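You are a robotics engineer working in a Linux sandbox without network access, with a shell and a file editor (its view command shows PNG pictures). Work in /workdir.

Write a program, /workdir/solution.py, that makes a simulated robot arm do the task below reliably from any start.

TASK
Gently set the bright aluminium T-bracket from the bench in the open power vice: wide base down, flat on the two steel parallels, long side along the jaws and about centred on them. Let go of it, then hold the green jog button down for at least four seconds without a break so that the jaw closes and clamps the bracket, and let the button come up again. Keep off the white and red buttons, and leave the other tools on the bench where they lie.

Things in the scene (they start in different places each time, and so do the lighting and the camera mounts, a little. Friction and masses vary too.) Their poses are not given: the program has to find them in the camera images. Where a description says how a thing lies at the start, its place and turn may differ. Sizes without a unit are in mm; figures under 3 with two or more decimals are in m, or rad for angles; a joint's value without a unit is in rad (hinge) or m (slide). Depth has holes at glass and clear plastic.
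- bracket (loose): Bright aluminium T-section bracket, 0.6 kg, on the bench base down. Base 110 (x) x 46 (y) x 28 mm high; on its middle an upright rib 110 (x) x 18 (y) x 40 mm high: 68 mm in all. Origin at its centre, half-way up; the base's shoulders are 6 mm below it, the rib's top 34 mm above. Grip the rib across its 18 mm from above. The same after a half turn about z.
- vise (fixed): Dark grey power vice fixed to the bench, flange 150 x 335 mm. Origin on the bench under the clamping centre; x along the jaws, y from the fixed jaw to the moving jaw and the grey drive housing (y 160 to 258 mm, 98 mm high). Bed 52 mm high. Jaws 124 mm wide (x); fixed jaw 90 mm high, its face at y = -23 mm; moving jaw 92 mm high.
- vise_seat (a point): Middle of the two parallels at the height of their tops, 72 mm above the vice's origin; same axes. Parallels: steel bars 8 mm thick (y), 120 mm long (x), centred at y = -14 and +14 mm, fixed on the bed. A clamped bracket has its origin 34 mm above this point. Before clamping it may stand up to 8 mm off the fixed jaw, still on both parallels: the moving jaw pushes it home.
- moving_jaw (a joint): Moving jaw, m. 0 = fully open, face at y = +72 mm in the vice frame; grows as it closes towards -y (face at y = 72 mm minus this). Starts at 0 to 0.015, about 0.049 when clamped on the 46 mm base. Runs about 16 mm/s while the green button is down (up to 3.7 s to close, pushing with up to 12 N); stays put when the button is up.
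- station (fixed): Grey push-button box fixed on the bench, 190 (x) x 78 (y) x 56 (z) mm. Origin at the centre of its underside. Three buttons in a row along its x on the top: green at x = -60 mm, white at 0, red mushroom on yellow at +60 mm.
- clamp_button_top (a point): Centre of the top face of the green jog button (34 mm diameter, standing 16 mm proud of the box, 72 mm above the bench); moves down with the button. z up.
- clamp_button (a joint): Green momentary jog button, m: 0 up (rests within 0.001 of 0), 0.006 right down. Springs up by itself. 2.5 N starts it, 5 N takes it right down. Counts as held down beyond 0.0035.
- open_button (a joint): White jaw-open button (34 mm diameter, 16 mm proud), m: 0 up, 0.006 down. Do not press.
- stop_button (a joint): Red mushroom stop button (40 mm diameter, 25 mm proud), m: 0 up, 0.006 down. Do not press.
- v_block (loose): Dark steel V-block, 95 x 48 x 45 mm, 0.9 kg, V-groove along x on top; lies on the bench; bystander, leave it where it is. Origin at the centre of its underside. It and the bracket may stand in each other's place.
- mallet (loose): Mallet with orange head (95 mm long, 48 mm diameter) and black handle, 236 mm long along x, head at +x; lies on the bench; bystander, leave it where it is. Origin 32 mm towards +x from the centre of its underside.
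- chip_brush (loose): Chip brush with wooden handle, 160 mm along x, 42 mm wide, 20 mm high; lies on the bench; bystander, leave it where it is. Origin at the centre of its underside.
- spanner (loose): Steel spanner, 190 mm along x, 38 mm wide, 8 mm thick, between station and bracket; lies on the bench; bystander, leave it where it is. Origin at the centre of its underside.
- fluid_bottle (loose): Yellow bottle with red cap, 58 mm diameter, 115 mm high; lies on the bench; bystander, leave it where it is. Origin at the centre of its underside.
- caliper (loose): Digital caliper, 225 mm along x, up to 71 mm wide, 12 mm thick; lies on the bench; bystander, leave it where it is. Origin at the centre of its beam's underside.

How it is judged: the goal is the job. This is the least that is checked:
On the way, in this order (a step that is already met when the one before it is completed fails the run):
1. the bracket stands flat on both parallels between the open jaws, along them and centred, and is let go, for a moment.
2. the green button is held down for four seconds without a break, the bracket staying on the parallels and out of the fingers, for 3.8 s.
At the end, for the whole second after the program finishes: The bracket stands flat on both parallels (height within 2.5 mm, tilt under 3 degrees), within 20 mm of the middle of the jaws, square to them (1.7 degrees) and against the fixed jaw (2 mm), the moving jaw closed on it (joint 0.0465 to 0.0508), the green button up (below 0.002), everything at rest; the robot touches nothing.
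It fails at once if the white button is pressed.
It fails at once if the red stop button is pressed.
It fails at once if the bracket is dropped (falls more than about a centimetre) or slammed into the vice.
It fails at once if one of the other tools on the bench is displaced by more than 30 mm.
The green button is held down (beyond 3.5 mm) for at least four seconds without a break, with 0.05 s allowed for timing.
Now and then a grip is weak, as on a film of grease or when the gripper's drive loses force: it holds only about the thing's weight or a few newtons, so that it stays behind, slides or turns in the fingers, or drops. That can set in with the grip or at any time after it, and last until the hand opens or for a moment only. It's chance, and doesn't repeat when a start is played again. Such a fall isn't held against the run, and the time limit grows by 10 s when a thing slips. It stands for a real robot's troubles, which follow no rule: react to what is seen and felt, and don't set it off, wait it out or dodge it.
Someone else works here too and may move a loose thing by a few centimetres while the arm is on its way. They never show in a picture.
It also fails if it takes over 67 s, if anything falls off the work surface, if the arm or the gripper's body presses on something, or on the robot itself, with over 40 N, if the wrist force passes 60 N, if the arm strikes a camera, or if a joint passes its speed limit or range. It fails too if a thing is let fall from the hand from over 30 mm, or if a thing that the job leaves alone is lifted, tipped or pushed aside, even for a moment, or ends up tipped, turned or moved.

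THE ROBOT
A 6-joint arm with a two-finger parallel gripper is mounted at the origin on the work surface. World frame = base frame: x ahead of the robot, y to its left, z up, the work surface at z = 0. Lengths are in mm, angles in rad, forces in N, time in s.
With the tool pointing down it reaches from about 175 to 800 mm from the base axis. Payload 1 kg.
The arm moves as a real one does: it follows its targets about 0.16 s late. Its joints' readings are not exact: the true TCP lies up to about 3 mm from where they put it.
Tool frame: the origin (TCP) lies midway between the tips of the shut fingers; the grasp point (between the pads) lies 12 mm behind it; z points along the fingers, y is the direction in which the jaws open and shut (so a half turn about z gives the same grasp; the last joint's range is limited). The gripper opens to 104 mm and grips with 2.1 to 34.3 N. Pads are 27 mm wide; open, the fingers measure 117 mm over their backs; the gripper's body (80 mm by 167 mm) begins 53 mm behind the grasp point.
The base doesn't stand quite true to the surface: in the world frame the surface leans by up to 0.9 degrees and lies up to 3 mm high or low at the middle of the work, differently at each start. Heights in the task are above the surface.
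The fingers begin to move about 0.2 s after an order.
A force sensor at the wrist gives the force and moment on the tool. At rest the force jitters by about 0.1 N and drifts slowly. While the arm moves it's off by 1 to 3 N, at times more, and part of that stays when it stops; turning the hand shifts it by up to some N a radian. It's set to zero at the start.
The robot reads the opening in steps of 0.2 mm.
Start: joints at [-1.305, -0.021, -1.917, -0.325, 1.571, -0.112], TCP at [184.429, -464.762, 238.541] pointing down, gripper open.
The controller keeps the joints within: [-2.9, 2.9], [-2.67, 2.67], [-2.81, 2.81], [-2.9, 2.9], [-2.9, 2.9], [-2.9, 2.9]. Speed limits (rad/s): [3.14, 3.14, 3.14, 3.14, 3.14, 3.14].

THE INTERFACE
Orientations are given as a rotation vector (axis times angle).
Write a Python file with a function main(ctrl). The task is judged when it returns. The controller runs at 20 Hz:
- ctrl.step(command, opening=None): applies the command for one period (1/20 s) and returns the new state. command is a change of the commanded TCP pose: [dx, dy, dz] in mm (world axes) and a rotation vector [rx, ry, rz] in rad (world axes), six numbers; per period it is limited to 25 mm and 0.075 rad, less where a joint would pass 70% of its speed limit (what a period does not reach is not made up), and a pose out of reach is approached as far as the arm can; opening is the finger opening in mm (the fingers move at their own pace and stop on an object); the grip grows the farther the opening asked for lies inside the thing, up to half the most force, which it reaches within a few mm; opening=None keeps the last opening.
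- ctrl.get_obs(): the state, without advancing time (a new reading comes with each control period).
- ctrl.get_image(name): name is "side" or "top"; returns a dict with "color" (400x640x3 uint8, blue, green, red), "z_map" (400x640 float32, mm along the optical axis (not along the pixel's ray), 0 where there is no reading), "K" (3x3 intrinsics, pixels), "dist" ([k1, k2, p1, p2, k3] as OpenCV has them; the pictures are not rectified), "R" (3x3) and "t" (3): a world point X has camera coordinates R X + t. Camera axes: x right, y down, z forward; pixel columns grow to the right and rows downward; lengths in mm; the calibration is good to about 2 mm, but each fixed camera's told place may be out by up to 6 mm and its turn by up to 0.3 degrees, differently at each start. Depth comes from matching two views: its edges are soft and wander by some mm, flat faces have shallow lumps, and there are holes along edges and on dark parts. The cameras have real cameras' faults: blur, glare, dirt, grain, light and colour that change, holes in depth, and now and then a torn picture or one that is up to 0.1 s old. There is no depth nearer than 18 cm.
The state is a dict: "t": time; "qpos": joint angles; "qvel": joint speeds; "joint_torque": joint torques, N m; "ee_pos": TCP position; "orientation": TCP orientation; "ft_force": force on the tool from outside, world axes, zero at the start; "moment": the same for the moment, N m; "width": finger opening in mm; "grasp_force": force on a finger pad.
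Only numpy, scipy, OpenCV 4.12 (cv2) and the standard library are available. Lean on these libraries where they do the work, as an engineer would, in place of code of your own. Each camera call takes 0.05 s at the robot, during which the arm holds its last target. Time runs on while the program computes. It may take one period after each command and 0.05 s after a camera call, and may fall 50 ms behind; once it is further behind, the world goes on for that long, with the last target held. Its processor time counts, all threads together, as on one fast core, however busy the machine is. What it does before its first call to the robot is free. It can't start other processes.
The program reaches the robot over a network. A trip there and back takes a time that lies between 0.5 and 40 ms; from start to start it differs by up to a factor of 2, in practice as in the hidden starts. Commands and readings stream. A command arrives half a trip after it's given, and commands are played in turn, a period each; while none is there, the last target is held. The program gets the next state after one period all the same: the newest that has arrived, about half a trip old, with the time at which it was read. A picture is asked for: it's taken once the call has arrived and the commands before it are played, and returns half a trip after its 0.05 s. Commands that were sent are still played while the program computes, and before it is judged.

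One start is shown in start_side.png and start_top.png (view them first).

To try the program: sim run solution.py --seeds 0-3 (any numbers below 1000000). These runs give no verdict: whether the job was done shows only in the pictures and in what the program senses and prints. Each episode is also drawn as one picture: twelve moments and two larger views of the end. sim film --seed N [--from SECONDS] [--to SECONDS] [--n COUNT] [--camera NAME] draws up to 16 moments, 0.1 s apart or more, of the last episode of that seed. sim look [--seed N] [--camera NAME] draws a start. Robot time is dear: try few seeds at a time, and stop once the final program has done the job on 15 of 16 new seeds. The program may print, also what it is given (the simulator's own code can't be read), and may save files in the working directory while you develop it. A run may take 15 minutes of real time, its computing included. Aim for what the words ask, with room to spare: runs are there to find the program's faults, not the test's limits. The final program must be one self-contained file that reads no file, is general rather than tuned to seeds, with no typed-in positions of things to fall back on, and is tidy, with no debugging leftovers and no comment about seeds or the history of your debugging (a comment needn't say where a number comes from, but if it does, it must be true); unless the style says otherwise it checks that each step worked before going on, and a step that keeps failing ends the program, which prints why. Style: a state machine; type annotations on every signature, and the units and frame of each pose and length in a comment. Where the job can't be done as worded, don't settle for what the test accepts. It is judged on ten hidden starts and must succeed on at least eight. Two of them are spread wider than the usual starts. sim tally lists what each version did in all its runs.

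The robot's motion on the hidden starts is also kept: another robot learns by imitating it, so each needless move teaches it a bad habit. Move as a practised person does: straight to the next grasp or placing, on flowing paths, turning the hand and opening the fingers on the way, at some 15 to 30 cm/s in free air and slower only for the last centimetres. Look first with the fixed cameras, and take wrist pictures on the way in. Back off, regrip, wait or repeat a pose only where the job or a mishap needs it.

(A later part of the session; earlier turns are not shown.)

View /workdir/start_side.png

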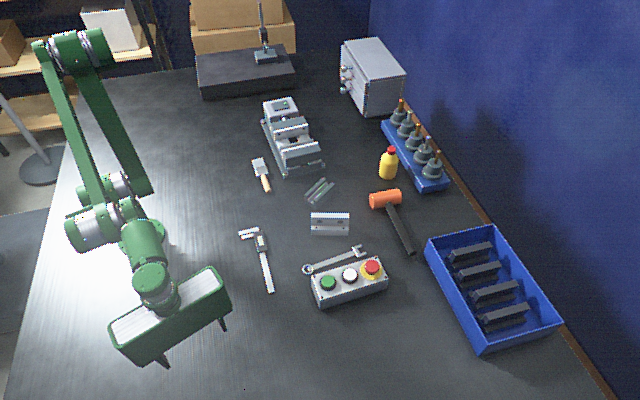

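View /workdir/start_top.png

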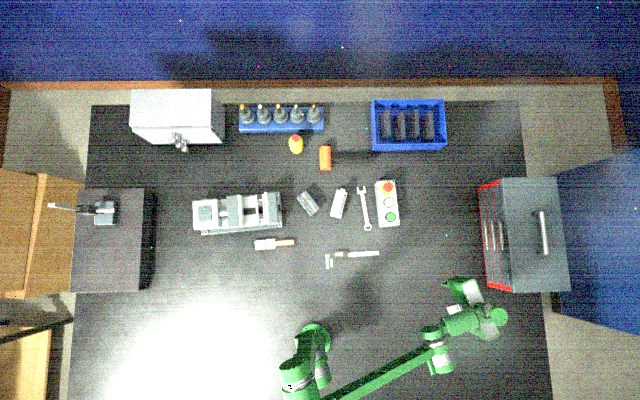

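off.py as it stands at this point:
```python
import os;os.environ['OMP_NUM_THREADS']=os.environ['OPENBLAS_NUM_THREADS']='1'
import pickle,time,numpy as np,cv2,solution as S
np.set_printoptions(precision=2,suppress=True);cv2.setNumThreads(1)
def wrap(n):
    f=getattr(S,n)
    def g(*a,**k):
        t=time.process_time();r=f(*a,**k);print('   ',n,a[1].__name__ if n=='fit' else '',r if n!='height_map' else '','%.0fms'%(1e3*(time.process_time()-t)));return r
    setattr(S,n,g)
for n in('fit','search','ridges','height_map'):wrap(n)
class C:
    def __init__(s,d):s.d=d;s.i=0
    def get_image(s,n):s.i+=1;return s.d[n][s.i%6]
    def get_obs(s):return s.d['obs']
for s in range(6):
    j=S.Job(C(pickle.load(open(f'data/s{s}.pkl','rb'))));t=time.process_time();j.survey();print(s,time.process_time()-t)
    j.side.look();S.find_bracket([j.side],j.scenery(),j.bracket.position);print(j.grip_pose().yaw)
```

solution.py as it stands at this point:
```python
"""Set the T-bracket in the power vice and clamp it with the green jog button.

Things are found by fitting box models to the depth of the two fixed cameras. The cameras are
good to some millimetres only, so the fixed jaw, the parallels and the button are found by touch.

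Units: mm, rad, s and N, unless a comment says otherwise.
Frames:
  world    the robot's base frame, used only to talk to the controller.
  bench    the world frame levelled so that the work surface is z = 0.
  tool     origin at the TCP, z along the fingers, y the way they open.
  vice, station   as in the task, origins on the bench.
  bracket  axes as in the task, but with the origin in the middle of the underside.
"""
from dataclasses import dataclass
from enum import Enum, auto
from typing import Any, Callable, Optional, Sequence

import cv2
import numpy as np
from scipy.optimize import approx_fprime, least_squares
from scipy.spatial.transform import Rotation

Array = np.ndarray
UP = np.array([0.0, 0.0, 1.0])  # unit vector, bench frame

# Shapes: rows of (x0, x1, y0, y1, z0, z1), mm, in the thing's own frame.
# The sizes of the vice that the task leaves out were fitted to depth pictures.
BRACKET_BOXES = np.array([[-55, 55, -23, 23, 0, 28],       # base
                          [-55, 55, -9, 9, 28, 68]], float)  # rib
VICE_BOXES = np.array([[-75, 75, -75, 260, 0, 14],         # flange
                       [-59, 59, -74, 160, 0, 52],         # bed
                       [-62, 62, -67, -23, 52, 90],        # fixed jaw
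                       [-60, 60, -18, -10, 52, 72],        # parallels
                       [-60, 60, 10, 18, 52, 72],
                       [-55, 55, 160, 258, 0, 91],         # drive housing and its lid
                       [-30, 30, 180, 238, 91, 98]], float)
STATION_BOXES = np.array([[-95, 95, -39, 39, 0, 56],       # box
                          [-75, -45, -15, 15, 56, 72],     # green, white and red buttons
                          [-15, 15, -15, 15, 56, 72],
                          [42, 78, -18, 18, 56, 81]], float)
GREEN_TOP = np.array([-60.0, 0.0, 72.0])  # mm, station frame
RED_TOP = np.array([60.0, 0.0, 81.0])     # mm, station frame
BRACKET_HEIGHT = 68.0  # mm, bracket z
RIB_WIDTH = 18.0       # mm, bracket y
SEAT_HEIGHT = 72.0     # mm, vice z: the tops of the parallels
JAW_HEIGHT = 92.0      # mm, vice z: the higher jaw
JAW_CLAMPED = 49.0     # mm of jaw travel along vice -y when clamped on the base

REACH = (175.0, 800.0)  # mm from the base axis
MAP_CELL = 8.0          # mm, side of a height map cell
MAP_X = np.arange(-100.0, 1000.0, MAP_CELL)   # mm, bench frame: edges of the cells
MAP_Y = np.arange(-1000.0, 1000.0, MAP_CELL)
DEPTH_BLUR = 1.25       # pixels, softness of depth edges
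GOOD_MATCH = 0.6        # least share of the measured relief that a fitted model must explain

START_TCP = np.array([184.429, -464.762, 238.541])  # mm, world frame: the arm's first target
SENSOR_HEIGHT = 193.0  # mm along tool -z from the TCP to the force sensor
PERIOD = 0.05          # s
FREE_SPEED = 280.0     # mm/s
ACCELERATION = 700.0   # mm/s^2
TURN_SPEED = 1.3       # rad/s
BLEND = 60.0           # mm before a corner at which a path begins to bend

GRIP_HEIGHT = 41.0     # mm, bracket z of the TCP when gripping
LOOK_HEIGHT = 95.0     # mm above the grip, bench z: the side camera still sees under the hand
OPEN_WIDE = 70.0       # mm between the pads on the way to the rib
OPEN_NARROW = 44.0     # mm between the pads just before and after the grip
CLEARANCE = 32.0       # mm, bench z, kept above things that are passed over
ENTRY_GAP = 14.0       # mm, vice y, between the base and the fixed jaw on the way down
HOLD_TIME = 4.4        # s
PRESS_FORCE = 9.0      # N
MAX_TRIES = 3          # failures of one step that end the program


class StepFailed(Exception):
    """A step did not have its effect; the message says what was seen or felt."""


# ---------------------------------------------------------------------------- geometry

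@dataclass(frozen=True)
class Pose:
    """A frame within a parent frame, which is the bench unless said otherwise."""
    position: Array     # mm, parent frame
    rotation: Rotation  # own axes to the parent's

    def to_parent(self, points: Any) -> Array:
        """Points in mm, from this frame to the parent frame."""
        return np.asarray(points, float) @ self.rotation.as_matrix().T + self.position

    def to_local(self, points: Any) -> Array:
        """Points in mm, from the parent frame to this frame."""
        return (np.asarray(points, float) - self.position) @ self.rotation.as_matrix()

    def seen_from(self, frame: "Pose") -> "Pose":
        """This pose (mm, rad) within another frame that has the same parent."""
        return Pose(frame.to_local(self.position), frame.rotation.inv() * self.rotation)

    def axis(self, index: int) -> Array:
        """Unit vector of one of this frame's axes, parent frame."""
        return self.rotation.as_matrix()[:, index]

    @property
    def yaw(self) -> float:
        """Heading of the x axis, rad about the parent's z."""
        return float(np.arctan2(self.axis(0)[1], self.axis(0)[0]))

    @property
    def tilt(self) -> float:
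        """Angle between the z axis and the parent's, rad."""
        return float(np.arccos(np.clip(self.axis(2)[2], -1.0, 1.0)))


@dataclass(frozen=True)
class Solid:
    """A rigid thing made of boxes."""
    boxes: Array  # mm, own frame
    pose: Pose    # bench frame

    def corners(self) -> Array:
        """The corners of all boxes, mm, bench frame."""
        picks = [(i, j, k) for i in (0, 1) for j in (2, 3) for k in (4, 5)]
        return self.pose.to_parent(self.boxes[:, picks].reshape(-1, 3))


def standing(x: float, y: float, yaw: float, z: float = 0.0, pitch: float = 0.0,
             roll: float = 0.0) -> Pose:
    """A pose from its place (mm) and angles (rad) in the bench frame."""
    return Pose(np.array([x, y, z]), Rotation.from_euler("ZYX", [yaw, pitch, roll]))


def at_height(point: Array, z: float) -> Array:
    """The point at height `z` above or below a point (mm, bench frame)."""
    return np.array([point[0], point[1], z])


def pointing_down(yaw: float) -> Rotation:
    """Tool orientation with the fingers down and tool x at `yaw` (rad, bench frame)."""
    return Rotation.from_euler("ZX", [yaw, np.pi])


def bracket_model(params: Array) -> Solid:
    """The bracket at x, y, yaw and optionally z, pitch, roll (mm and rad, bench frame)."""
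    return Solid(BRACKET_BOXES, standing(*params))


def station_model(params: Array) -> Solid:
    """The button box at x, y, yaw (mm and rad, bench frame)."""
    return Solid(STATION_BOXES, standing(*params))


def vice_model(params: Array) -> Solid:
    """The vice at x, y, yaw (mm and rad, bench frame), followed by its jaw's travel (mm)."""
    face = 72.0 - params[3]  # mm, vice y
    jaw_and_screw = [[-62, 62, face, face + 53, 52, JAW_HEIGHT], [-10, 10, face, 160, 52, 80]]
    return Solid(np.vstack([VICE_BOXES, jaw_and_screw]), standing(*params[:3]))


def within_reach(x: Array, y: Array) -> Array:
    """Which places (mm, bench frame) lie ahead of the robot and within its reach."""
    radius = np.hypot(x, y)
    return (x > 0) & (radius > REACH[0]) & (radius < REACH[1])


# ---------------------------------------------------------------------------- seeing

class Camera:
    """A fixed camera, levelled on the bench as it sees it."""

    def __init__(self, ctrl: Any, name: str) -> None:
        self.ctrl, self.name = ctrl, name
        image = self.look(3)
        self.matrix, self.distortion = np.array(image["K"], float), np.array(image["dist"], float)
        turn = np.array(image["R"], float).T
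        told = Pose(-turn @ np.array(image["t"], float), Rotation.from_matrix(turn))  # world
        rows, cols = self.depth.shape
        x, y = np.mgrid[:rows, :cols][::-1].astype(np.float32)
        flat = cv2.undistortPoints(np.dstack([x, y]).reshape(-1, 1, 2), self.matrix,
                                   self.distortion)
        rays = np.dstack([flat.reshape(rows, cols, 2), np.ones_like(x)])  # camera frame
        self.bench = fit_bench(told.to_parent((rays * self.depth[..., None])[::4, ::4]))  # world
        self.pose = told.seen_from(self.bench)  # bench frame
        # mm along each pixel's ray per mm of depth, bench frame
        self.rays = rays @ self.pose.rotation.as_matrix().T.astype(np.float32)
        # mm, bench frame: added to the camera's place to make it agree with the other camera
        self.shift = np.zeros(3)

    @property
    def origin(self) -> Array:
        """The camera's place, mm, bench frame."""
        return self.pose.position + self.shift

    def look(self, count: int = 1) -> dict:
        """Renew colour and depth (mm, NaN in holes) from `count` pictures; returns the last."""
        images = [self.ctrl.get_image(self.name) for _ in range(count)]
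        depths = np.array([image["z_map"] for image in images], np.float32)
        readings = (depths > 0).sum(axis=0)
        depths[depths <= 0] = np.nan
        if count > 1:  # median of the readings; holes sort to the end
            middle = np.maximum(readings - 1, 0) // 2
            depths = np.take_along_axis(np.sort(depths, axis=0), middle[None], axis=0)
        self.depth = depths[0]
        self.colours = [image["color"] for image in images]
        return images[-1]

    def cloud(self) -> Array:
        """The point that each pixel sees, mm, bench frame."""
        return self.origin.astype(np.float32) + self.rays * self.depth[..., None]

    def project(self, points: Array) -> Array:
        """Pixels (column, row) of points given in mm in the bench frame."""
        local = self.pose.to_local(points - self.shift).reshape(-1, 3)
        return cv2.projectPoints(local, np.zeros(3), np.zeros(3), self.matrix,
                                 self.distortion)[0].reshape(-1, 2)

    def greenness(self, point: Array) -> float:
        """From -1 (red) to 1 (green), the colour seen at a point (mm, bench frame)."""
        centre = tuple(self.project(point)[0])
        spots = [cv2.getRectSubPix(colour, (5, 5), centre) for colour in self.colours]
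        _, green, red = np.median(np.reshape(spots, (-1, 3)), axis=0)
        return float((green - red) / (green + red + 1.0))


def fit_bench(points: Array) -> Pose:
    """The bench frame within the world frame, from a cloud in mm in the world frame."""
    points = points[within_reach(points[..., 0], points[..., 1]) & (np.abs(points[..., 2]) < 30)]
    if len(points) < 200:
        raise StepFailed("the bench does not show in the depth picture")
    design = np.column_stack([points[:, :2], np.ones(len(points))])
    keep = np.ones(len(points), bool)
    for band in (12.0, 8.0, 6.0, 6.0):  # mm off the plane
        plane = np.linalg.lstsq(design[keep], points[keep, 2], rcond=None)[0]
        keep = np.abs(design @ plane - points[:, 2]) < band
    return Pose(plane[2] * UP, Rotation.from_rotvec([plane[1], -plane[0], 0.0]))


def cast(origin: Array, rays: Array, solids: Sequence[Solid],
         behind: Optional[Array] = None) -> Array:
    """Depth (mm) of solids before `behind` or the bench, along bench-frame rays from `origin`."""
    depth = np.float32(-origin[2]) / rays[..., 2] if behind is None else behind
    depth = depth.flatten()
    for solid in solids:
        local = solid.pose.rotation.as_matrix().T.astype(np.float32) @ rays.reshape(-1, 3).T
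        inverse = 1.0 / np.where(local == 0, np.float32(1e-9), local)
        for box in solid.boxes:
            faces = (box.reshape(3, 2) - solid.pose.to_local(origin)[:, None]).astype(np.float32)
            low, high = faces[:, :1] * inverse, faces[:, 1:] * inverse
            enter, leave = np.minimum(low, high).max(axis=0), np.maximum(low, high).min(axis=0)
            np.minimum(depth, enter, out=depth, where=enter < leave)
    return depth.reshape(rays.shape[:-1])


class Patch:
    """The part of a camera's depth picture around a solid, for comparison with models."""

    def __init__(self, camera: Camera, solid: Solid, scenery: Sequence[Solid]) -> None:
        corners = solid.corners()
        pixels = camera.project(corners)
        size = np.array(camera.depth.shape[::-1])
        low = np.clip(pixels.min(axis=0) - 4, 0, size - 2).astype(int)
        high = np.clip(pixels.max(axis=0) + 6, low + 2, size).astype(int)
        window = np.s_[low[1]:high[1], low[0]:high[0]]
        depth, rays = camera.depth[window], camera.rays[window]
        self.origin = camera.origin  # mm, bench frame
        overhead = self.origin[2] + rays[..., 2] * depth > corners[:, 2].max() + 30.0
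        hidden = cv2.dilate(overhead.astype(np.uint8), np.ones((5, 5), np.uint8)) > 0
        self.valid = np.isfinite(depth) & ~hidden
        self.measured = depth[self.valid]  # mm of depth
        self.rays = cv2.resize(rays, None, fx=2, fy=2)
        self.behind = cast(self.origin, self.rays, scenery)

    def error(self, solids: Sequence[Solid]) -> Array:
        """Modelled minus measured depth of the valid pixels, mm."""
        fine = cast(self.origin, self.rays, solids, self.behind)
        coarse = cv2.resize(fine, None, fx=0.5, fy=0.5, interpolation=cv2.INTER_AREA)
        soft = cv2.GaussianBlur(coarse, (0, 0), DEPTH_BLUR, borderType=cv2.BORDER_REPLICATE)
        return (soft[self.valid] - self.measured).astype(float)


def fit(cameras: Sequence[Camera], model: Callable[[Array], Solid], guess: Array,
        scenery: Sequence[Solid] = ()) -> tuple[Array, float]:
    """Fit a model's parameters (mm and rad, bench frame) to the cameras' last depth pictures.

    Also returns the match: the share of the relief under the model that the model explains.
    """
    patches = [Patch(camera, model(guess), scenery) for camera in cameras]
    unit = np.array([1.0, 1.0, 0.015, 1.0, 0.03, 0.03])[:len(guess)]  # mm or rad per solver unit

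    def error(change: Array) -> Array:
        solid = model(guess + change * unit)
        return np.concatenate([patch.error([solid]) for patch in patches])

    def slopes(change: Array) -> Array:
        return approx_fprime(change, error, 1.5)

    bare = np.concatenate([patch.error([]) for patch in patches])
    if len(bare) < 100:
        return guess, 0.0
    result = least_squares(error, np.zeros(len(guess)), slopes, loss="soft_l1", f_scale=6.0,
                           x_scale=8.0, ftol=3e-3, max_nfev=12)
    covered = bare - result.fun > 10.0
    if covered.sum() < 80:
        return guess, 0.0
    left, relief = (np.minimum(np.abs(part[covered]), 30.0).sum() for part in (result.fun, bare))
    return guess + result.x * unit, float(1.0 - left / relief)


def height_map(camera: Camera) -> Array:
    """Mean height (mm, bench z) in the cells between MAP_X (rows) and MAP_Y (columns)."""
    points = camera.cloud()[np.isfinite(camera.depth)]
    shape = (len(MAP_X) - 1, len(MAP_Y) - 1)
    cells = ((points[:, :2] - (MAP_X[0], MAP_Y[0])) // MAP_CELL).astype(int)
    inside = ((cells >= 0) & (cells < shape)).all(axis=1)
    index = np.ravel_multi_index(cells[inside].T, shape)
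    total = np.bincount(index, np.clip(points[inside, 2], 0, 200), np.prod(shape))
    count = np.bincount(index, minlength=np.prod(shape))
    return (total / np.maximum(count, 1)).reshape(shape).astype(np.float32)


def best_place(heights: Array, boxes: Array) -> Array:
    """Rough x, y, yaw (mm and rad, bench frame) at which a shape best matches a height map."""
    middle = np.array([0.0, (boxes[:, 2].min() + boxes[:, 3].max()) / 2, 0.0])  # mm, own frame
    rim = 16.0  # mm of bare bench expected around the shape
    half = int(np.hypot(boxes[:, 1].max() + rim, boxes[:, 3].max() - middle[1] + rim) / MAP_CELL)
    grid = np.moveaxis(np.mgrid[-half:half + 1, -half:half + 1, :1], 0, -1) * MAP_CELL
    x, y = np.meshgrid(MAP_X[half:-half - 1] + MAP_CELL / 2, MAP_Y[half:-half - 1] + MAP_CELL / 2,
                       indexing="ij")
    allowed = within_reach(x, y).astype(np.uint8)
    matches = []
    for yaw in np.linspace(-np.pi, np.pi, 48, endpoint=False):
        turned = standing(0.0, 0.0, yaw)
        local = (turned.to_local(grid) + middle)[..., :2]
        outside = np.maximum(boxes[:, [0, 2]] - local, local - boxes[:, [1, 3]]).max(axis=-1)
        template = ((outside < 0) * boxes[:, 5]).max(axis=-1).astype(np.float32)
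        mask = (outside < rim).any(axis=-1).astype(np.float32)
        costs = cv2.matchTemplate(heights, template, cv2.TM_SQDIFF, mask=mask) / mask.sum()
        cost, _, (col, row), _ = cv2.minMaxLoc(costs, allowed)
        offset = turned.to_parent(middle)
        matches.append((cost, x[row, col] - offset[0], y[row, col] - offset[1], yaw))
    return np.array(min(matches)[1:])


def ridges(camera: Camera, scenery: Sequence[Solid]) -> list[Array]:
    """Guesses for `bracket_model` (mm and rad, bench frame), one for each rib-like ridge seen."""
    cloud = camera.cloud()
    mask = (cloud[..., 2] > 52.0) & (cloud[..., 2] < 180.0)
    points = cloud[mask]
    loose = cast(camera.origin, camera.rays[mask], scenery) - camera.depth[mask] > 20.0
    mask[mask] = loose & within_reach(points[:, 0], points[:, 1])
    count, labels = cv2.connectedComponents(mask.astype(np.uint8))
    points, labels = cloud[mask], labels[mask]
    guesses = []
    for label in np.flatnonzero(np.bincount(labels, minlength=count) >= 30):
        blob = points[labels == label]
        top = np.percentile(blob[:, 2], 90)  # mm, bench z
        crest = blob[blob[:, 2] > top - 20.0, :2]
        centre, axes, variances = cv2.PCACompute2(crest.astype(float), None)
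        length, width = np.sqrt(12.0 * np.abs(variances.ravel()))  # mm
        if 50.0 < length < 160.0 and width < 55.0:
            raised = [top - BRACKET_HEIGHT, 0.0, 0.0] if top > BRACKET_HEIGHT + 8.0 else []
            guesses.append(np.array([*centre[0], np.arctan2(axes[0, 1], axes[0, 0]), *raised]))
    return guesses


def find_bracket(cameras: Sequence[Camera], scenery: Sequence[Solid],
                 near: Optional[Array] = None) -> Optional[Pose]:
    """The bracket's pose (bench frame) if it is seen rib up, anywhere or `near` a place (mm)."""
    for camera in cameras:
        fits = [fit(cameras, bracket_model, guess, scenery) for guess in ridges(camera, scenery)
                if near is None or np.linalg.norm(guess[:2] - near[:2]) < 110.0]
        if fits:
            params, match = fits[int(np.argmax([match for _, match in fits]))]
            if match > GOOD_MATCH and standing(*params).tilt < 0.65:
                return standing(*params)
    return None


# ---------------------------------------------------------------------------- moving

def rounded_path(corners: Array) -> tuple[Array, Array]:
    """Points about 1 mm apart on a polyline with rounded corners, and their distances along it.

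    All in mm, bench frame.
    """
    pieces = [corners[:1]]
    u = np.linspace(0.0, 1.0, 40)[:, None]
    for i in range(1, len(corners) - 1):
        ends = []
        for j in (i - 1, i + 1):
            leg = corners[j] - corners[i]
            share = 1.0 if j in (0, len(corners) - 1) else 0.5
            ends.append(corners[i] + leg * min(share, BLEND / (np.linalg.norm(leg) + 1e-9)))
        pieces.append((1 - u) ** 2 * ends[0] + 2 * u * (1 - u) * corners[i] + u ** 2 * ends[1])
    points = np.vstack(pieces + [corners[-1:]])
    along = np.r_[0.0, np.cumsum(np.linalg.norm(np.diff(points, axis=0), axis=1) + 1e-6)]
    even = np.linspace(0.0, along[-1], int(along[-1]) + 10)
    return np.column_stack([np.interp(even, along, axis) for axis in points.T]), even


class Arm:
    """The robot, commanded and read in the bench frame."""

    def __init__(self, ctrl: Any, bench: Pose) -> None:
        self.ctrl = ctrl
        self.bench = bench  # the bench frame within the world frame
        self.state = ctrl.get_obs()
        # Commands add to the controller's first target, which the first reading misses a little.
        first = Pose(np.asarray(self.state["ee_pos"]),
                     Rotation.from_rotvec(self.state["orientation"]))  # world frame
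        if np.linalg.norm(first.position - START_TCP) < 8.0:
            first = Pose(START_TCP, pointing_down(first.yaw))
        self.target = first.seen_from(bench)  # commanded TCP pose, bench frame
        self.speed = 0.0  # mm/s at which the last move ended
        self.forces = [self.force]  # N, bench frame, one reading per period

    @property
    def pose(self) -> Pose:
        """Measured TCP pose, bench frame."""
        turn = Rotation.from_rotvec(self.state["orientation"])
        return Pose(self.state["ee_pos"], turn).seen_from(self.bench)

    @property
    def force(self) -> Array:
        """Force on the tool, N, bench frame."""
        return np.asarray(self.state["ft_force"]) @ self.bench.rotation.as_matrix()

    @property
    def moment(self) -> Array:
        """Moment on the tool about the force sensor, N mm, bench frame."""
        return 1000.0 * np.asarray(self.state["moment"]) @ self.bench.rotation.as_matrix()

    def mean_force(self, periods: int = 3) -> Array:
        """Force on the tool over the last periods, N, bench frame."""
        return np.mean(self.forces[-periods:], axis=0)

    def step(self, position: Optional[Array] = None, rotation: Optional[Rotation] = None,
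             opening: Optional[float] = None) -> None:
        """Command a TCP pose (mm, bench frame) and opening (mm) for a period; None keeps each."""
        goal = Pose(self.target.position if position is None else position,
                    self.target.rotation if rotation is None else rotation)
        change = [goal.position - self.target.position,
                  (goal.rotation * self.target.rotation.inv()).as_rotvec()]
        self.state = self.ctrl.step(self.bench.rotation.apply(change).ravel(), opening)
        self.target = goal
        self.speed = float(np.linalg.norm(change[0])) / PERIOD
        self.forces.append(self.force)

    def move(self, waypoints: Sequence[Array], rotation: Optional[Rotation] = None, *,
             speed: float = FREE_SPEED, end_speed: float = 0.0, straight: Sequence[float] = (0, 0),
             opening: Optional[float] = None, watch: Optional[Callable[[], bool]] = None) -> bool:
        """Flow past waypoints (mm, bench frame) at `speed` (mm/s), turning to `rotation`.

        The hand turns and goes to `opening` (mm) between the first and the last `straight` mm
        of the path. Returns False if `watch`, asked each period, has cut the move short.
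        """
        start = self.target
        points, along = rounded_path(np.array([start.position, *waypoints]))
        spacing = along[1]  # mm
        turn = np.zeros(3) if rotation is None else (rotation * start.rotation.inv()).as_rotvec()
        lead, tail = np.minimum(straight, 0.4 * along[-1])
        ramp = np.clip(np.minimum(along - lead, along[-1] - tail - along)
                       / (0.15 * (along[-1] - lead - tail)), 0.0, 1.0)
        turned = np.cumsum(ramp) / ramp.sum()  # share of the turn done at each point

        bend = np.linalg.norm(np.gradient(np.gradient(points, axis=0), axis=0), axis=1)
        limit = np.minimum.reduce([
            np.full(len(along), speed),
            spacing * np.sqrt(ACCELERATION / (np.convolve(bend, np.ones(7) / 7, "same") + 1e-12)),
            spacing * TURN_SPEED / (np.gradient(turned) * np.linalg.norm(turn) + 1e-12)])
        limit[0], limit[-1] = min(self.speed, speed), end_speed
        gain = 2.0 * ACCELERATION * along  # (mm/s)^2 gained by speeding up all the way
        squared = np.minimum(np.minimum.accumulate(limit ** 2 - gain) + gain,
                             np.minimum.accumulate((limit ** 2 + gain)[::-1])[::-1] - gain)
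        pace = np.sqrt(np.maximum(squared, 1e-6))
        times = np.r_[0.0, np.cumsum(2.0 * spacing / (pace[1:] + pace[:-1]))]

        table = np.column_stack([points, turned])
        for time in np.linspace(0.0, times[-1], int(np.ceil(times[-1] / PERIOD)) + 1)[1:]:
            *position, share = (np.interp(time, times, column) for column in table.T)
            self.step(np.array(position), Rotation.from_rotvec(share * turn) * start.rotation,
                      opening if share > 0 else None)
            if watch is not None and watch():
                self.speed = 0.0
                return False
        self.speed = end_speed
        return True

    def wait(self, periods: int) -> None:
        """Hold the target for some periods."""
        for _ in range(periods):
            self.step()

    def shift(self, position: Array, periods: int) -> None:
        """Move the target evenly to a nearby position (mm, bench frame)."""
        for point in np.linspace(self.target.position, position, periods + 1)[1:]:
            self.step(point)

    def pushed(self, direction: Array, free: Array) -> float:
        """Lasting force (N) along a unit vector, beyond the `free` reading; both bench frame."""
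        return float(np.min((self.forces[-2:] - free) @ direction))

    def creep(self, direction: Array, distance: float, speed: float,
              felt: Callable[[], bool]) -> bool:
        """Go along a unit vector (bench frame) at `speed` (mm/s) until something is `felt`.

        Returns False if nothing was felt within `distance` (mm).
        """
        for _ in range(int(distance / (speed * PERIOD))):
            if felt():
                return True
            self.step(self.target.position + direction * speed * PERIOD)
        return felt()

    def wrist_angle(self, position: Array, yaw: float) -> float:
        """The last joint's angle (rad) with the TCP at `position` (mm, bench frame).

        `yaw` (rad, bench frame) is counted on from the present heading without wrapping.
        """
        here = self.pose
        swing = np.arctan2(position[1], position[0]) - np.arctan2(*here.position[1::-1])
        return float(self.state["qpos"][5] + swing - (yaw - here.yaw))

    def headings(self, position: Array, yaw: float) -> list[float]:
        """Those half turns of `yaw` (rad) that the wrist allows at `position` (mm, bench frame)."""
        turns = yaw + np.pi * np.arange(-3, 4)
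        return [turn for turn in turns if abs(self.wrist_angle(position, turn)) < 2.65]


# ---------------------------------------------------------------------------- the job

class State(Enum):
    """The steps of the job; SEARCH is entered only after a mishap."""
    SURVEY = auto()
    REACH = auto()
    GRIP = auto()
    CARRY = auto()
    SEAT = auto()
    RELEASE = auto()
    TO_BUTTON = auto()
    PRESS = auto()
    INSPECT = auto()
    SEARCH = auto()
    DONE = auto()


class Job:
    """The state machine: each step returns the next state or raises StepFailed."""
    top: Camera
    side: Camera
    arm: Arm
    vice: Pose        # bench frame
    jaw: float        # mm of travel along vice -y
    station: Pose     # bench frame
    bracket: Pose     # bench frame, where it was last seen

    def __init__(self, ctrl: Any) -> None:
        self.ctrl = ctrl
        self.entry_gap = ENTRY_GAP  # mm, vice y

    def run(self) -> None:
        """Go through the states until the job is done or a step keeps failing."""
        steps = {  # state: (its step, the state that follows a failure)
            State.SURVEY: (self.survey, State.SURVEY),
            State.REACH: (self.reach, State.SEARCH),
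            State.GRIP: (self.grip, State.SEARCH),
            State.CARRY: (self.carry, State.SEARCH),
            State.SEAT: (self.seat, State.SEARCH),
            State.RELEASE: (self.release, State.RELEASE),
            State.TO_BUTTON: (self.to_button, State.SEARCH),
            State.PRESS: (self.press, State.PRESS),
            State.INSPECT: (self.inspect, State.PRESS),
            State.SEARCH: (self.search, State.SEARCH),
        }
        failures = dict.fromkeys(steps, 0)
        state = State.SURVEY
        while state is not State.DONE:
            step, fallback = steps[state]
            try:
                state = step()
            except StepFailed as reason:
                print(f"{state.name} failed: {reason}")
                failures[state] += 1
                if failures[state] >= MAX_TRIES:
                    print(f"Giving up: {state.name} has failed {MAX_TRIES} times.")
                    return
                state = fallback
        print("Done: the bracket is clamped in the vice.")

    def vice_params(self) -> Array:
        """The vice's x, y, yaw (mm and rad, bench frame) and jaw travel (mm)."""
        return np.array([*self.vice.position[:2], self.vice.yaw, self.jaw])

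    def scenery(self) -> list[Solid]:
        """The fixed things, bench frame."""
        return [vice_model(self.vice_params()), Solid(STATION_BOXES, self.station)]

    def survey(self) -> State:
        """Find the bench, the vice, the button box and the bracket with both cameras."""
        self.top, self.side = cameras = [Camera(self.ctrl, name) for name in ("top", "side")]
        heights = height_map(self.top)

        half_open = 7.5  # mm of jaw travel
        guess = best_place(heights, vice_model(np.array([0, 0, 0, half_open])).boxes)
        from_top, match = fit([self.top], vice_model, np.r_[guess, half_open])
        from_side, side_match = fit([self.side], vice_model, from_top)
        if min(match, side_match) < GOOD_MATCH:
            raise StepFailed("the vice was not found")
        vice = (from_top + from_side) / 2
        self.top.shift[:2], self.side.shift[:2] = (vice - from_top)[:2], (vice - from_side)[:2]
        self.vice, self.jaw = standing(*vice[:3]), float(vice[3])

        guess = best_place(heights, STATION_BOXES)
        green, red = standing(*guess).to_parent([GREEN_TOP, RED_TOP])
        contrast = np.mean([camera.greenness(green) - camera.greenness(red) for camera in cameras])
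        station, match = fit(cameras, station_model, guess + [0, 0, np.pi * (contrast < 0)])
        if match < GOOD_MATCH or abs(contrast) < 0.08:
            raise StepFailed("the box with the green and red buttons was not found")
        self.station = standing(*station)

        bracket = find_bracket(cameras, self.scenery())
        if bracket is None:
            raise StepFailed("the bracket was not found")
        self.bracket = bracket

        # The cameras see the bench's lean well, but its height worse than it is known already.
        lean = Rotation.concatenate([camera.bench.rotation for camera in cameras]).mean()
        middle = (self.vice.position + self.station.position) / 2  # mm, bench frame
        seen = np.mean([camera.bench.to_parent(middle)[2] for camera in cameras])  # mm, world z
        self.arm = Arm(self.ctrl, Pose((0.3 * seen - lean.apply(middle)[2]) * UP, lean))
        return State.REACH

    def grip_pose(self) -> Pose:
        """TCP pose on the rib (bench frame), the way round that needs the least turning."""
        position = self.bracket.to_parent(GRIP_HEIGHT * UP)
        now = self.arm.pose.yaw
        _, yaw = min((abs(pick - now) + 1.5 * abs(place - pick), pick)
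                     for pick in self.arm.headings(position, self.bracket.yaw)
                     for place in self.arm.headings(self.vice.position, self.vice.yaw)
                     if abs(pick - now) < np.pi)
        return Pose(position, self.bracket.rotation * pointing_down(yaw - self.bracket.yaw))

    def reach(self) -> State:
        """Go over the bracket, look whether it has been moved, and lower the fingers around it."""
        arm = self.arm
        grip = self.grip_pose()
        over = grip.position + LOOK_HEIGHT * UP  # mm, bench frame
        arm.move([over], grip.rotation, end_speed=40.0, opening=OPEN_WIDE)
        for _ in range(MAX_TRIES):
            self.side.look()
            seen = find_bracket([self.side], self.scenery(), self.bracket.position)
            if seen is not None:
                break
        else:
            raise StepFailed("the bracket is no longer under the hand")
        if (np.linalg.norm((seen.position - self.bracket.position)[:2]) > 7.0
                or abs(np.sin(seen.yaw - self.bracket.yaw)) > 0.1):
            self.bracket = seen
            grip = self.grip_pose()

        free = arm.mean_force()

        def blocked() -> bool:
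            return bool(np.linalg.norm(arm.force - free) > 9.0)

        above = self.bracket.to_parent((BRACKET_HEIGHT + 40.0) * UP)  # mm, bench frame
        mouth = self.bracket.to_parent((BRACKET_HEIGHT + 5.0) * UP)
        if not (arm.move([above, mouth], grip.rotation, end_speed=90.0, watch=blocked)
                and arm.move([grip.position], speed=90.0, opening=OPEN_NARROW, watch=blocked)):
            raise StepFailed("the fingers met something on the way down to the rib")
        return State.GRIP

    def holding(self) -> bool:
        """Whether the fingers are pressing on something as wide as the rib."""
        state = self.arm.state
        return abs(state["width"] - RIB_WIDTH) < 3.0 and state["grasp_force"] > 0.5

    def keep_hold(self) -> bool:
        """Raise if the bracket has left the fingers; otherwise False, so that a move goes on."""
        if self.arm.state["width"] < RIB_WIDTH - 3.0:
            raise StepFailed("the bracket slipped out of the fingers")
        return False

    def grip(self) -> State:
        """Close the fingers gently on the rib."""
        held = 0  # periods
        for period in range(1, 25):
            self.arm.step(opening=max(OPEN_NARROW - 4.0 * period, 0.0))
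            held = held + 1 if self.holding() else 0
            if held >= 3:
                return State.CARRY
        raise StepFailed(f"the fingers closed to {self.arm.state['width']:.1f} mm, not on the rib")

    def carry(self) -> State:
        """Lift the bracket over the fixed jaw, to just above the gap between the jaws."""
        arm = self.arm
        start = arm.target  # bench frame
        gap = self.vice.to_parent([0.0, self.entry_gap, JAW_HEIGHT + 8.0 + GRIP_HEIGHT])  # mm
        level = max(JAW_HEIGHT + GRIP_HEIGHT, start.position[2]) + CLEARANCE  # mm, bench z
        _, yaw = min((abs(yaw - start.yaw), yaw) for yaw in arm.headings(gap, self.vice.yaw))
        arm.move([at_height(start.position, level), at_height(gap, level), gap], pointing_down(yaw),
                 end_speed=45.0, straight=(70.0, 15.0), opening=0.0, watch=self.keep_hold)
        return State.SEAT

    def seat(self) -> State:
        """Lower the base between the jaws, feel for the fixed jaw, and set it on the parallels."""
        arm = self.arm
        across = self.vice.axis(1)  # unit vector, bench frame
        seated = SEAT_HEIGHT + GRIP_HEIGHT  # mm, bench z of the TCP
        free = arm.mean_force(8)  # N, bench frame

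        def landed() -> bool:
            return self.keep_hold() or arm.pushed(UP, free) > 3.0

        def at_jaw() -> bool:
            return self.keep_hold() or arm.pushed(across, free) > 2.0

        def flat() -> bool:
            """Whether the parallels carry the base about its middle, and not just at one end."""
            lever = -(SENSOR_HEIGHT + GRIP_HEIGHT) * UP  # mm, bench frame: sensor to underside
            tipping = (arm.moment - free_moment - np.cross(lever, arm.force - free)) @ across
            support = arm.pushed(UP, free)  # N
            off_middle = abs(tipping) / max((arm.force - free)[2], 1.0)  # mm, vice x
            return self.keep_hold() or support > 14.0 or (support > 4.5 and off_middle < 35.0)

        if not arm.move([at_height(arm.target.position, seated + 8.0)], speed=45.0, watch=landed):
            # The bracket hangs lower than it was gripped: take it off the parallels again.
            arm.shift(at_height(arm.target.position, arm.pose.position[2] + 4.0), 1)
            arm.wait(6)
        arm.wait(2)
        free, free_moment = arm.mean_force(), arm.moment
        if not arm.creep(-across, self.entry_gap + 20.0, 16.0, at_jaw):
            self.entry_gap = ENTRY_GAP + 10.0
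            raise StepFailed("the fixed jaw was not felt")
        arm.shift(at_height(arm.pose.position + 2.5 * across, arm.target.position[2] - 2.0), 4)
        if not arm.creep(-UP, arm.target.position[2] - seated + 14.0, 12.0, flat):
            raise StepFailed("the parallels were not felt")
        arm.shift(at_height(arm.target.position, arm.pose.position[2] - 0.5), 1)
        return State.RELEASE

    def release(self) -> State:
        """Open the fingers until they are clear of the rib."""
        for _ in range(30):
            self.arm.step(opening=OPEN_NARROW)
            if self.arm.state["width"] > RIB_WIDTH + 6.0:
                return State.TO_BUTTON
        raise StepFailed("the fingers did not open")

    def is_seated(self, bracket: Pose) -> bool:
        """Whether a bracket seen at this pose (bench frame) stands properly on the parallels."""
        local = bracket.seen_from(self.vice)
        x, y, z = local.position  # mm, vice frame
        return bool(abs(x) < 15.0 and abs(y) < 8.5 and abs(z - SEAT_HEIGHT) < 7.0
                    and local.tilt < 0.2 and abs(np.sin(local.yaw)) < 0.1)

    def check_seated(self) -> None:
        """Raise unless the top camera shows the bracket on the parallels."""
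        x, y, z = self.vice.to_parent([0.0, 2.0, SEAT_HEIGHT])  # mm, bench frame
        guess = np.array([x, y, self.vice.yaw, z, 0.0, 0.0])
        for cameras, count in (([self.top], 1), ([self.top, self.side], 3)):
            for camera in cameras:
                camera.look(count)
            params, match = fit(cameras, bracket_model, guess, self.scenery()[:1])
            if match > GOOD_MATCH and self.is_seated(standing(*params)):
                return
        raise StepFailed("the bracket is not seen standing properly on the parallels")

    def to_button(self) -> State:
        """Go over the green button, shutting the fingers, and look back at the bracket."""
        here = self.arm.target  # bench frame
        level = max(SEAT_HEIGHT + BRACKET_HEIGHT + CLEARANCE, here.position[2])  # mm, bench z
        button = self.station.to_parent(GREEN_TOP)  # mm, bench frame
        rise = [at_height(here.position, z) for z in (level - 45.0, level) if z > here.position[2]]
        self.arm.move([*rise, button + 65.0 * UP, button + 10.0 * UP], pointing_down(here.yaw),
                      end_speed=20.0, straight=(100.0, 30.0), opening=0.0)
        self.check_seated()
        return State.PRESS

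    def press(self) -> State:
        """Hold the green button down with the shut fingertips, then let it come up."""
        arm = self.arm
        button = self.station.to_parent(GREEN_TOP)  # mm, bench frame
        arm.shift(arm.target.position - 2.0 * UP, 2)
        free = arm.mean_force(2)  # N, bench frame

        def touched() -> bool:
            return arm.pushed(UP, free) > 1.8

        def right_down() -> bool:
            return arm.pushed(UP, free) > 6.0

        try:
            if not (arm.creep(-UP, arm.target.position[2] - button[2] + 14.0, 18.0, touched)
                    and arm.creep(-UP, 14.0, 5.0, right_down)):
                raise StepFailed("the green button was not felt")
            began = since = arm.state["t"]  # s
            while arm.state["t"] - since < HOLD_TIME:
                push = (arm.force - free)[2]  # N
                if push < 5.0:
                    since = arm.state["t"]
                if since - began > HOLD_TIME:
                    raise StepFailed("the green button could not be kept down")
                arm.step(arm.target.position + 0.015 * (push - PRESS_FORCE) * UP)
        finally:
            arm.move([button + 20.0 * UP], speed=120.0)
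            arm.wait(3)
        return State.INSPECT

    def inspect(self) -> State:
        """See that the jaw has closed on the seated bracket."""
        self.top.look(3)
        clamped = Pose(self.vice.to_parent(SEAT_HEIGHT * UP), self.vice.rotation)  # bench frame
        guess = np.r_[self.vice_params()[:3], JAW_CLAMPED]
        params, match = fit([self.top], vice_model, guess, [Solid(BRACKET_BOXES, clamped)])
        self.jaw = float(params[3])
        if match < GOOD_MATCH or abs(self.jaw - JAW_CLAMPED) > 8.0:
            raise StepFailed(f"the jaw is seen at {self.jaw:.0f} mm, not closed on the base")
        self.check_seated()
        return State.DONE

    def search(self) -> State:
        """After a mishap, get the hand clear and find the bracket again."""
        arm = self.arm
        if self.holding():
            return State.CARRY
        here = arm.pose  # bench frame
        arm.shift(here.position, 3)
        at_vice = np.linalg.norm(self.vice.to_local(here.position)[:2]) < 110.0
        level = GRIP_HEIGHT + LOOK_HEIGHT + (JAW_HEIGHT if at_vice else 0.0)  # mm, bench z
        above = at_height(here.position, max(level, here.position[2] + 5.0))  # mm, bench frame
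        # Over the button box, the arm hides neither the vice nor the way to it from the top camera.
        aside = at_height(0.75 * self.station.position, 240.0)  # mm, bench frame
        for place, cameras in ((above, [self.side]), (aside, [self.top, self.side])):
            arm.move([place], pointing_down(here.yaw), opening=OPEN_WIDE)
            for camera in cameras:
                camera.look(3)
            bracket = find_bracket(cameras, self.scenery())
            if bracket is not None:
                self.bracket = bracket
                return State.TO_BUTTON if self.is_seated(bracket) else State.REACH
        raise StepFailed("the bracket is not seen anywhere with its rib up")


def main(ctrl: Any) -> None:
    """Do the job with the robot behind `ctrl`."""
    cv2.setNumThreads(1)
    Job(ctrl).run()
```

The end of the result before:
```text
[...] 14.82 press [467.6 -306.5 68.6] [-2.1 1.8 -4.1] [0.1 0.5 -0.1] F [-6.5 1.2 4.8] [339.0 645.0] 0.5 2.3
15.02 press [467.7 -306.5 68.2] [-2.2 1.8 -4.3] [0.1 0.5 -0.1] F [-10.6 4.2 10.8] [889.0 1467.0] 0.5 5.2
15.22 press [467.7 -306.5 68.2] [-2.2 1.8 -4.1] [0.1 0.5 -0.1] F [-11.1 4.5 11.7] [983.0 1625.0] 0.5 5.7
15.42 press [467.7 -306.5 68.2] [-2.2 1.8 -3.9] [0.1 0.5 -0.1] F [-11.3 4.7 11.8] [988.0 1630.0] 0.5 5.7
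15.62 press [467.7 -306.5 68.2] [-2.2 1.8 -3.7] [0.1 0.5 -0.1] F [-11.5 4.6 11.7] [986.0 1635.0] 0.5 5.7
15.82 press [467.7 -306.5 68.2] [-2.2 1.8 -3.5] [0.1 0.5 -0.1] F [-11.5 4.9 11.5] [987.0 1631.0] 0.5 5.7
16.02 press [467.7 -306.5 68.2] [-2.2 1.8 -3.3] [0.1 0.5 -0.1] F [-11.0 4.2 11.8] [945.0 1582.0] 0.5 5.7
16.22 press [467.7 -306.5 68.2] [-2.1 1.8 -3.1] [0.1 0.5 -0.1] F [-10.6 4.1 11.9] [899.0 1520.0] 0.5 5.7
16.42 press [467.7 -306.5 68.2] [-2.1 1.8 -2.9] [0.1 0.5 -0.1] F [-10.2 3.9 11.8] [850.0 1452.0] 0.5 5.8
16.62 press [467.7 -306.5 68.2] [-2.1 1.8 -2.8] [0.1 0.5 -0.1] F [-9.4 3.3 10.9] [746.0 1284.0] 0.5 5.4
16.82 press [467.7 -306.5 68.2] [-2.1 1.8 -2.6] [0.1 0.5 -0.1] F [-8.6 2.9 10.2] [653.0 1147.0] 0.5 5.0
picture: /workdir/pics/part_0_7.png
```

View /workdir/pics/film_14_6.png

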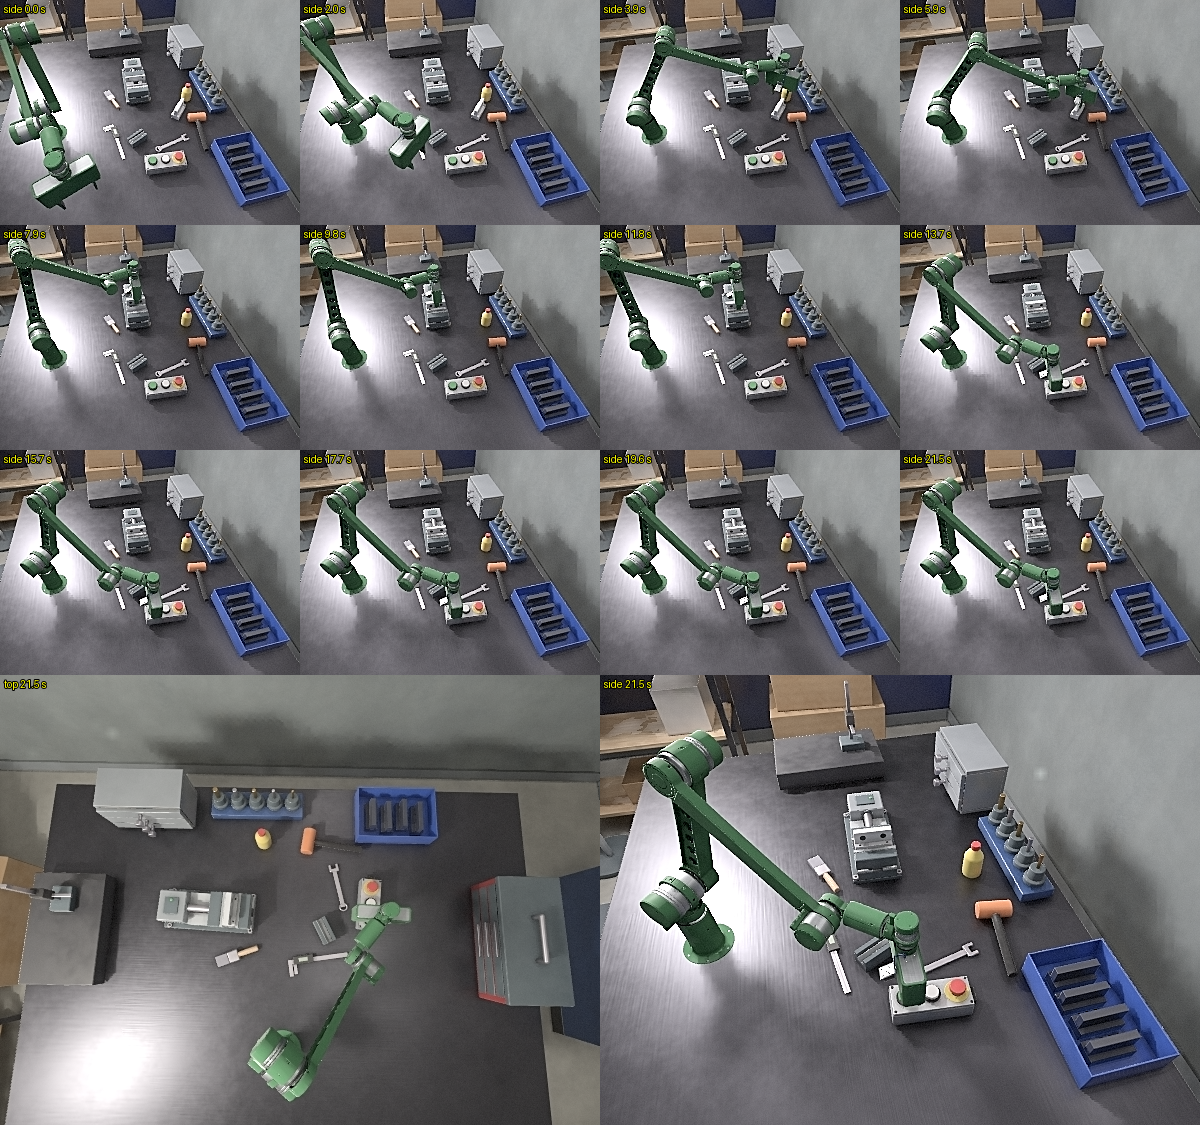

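```bash
cd /workdir; cat > ed.py <<'E'
s=open('solution.py').read()
def rep(a,b):
    global s
    assert s.count(a)==1,a
    s=s.replace(a,b)
def between(a,b,new):
    global s
    i=s.index(a);j=s.index(b,i);s=s[:i]+new+s[j:]
def save():open('solution.py','w').write(s)
E
python3 - <<'E'
exec(open('ed.py').read())
between("def ridges(","    points = cloud[mask]\n",'''def ridges(camera: Camera, scenery: Sequence[Solid], ceiling: float) -> list[Array]:
    """Guesses for `bracket_model` (mm and rad, bench frame), one for each rib-like ridge seen.

    Whatever rises above `ceiling` (mm, bench z), such as the hand, is left out with its soft edge.
    """
    cloud = camera.cloud()
    mask = (cloud[..., 2] > 52.0) & ~with_edge(cloud[..., 2] > ceiling)
''')
rep('''        hidden = cv2.dilate(overhead.astype(np.uint8), np.ones((5, 5), np.uint8)) > 0
        self.valid = np.isfinite(depth) & ~hidden''','''        self.valid = np.isfinite(depth) & ~with_edge(overhead)''')
rep("class Patch:",'''def with_edge(mask: Array) -> Array:
    """A pixel mask grown by the width of a soft depth edge."""
    return cv2.dilate(mask.astype(np.uint8), np.ones((5, 5), np.uint8)) > 0


class Patch:''')
rep('''            raised = [top - BRACKET_HEIGHT, 0.0, 0.0] if top > BRACKET_HEIGHT + 8.0 else []
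            guesses.append(np.array([*centre[0], np.arctan2(axes[0, 1], axes[0, 0]), *raised]))
''','''            flat = np.array([*centre[0], np.arctan2(axes[0, 1], axes[0, 0])])
            rise = top - BRACKET_HEIGHT  # mm, bench z
            guesses.append(flat if rise < 8.0 else np.r_[flat, rise, 0.0, 0.0])
''')
between("def find_bracket(","# ------",'''def find_bracket(cameras: Sequence[Camera], scenery: Sequence[Solid], hand_height: float,
                 last: Optional[Pose] = None) -> Optional[Pose]:
    """The bracket's pose (bench frame) if it is seen rib up below `hand_height` (mm, bench z).

    `last` is where it was seen before, bench frame.
    """
    guesses = [guess for camera in cameras for guess in ridges(camera, scenery, hand_height - 50.0)]
    if last is not None:
        guesses.append(np.array([*last.position[:2], last.yaw]))
    best, best_match = None, GOOD_MATCH
    for guess in guesses:
        params, match = fit(cameras, bracket_model, guess, scenery)
        if match > best_match and standing(*params).tilt < 0.65:
            best, best_match = standing(*params), match
    return best


''')
rep('''        bracket = find_bracket(cameras, self.scenery())
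        if bracket is None:
            raise StepFailed("the bracket was not found")
        self.bracket = bracket

''','')
rep('''UP, lean))
        return State.REACH''','''UP, lean))

        cloud = self.top.cloud()
        self.tall = cloud[(cloud[..., 2] > 85.0) & (cloud[..., 2] < 130.0)]
        self.bracket = find_bracket(cameras, self.scenery(), self.arm.pose.position[2])
        if self.bracket is None:
            raise StepFailed("the bracket was not found")
        return State.REACH

    def look_for_bracket(self, cameras: Sequence[Camera], count: int) -> Optional[Pose]:
        """The bracket's pose (bench frame) in `count` new pictures from each camera."""
        for camera in cameras:
            camera.look(count)
        return find_bracket(cameras, self.scenery(), self.arm.target.position[2], self.bracket)''')
rep('''            self.side.look()
            seen = find_bracket([self.side], self.scenery(), self.bracket.position)
''','''            seen = self.look_for_bracket([self.side], 1)
''')
rep('''            for camera in cameras:
                camera.look(3)
            bracket = find_bracket(cameras, self.scenery())
''','''            arm.wait(2)
            bracket = self.look_for_bracket(cameras, 3)
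''')
rep('''where it was last seen
''','''where it was last seen
    tall: Array       # mm, bench frame: points on things that could meet the gripper's body
''')
rep('''        self.entry_gap = ENTRY_GAP  # mm, vice y
''','''        self.entry_gap = ENTRY_GAP  # mm, vice y
        self.grip_height = GRIP_HEIGHT  # mm, bracket z
''')
rep('''    def grip_pose(self) -> Pose:
        """TCP pose on the rib (bench frame), the way round that needs the least turning."""
        position = self.bracket.to_parent(GRIP_HEIGHT * UP)
''','''    def plan_grip(self) -> Pose:
        """TCP pose on the rib (bench frame), the way round that needs the least turning."""
        x, y, z = self.bracket.to_local(self.tall).T  # mm, bracket frame
        room = 10.0  # mm wanted around the gripper's body
        crowded = ((np.abs(x) < BODY_HALF_SIZE[0] + room) & (np.abs(y) < BODY_HALF_SIZE[1] + room)
                   & (z > GRIP_HEIGHT + BODY_HEIGHT - room)).sum() > 2
        self.grip_height = HIGH_GRIP if crowded else GRIP_HEIGHT
        position = self.bracket.to_parent(self.grip_height * UP)
''')
s=s.replace("self.grip_pose()","self.plan_grip()")
rep("LOOK_HEIGHT = 95.0     # mm above the grip, bench z: the side camera still sees under the hand","""HIGH_GRIP = 55.0       # mm, the same when the gripper's body must clear a tall neighbour
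LOOK_HEIGHT = 145.0    # mm, bracket z of the TCP at which the side camera sees under the hand""")
rep("PERIOD = 0.05 ","""BODY_HEIGHT = 65.0     # mm along tool -z from the TCP to the gripper's body
BODY_HALF_SIZE = (40.0, 83.5)  # mm, tool x and y
PERIOD = 0.05 """)
rep("over = grip.position + LOOK_HEIGHT * UP  # mm, bench frame","over = at_height(grip.position, self.bracket.position[2] + LOOK_HEIGHT)  # mm, bench frame")
rep("JAW_HEIGHT + 8.0 + GRIP_HEIGHT])  # mm","JAW_HEIGHT + 8.0 + self.grip_height])")
rep("max(JAW_HEIGHT + GRIP_HEIGHT,","max(JAW_HEIGHT + self.grip_height,")
rep("SEAT_HEIGHT + GRIP_HEIGHT","SEAT_HEIGHT + self.grip_height")
rep("-(SENSOR_HEIGHT + GRIP_HEIGHT) * UP  # mm, bench frame: sensor to underside","-(SENSOR_HEIGHT + self.grip_height) * UP  # mm, bench frame: sensor to base")
rep("level = GRIP_HEIGHT + LOOK_HEIGHT + (","level = LOOK_HEIGHT + (")
rep('''        here = arm.pose  # bench frame
        arm.shift(here.position, 3)
''','''        arm.brake()
        here = arm.target  # bench frame
''')
rep('''            raise StepFailed("the fingers met''','''            arm.shift(arm.pose.position + 3.0 * UP, 2)
            raise StepFailed("the fingers met''')
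rep("        self.speed = 0.0  # mm/s at which the last move ended\n","        self.velocity = np.zeros(3)  # mm/s, bench frame: of the target\n")
rep("        self.speed = float(np.linalg.norm(change[0])) / PERIOD\n","        self.velocity = change[0] / PERIOD\n")
rep("min(self.speed, speed)","min(np.linalg.norm(self.velocity), speed)")
rep("                self.speed = 0.0\n","");rep("        self.speed = end_speed\n","")
rep('''            self.step(point)
''','''            self.step(point)
        self.velocity = np.zeros(3)

    def brake(self) -> None:
        """Bring a move that was cut short smoothly to rest."""
        periods = int(np.linalg.norm(self.velocity) / (2.0 * ACCELERATION * PERIOD)) + 1
        for velocity in np.linspace(self.velocity, 0.0, periods + 1)[1:]:
            self.step(self.target.position + velocity * PERIOD)
''')
rep("to a nearby position (mm, bench frame).","to a nearby position (mm, bench frame) and stop there.")
save()
E
cat > off2.py <<'E'
import os;os.environ['OMP_NUM_THREADS']=os.environ['OPENBLAS_NUM_THREADS']='1'
import pickle,time,glob,numpy as np,cv2,solution as S
np.set_printoptions(precision=2,suppress=True);cv2.setNumThreads(1)
f=S.fit;M=[]
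def g(*a):
    r=f(*a);M.append(round(r[1],2));return r
S.fit=g
class C:
    def __init__(s,L):s.L=L;s.q={n:[i for i in L['img'] if i[1]==n] for n in('top','side')}
    def get_image(s,n):s.t,_,im=s.q[n].pop(0);return im
    def get_obs(s):return s.L['log'][0][3]
for p in sorted(glob.glob('data/run*')):
    c=C(pickle.load(open(p,'rb')));j=S.Job(c);j.survey();j.plan_grip()
    print(p,j.bracket.position,j.grip_height)
    while c.q['side']:
        j.side.look();M.clear();t=time.process_time();b=S.find_bracket([j.side],j.scenery(),141,j.bracket);print('   %.2f'%c.t,b and b.position,M,'%.0f ms'%(1e3*(time.process_time()-t)))
E
python3 off2.py
```

```text
data/run_494921.pkl [583.81 -31.78   0.  ] 41.0
   3.59 [583.16 -28.63   0.  ] [0.85, 0.85] 19 ms
   3.68 [584.46 -29.97   0.  ] [0.81, 0.8] 16 ms
   3.77 [584.35 -29.26   0.  ] [0.81, 0.82] 14 ms
data/run_497758.pkl [501.03 -78.94   0.  ] 41.0
   3.27 [501.38 -78.61   0.  ] [0.81, 0.81] 18 ms
   3.35 [502.4  -78.96   0.  ] [0.85, 0.85] 19 ms
   3.44 [502.36 -79.78   0.  ] [0.8, 0.8] 18 ms
   6.23 [500.43 -78.57   0.  ] [0.77, 0.77] 19 ms
   6.33 [500.47 -76.77   0.  ] [0.81, 0.81] 23 ms
   6.42 [499.19 -77.79   0.  ] [0.82, 0.82] 22 ms
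   8.03 None [0.0] 13 ms
   8.12 None [0.0] 12 ms
   8.21 None [0.0] 9 ms
   9.50 [499.12 -77.38   0.  ] [0.75, 0.75] 20 ms
data/run_502515.pkl [ 417.72 -152.96    0.  ] 41.0
   2.93 [ 415.84 -153.5     0.  ] [0.82, 0.81] 17 ms
data/run_506919.pkl [591.3  -18.18   0.  ] 41.0
   3.62 [578.23   2.96   0.  ] [0.81, 0.81] 19 ms
   3.71 [579.22   2.43   0.  ] [0.83, 0.83] 19 ms
   3.79 [578.06   2.15   0.  ] [0.8, 0.8] 18 ms
data/run_512480.pkl [694.97  -6.09   0.  ] 41.0
   3.92 [695.23  -4.59   0.  ] [0.83, 0.83] 13 ms
data/run_514144.pkl [631.78 -71.06   0.  ] 41.0
   3.57 [633.   -68.57   0.  ] [0.79, 0.79] 14 ms
data/run_516637.pkl [529.11 -31.59   0.  ] 41.0
   3.50 [546.53 -39.17   0.  ] [0.83, 0.83] 21 ms
data/run_522931.pkl [ 423.81 -104.78    0.  ] 41.0
   3.04 [ 423.51 -102.66    0.  ] [0.88, 0.88] 18 ms
```

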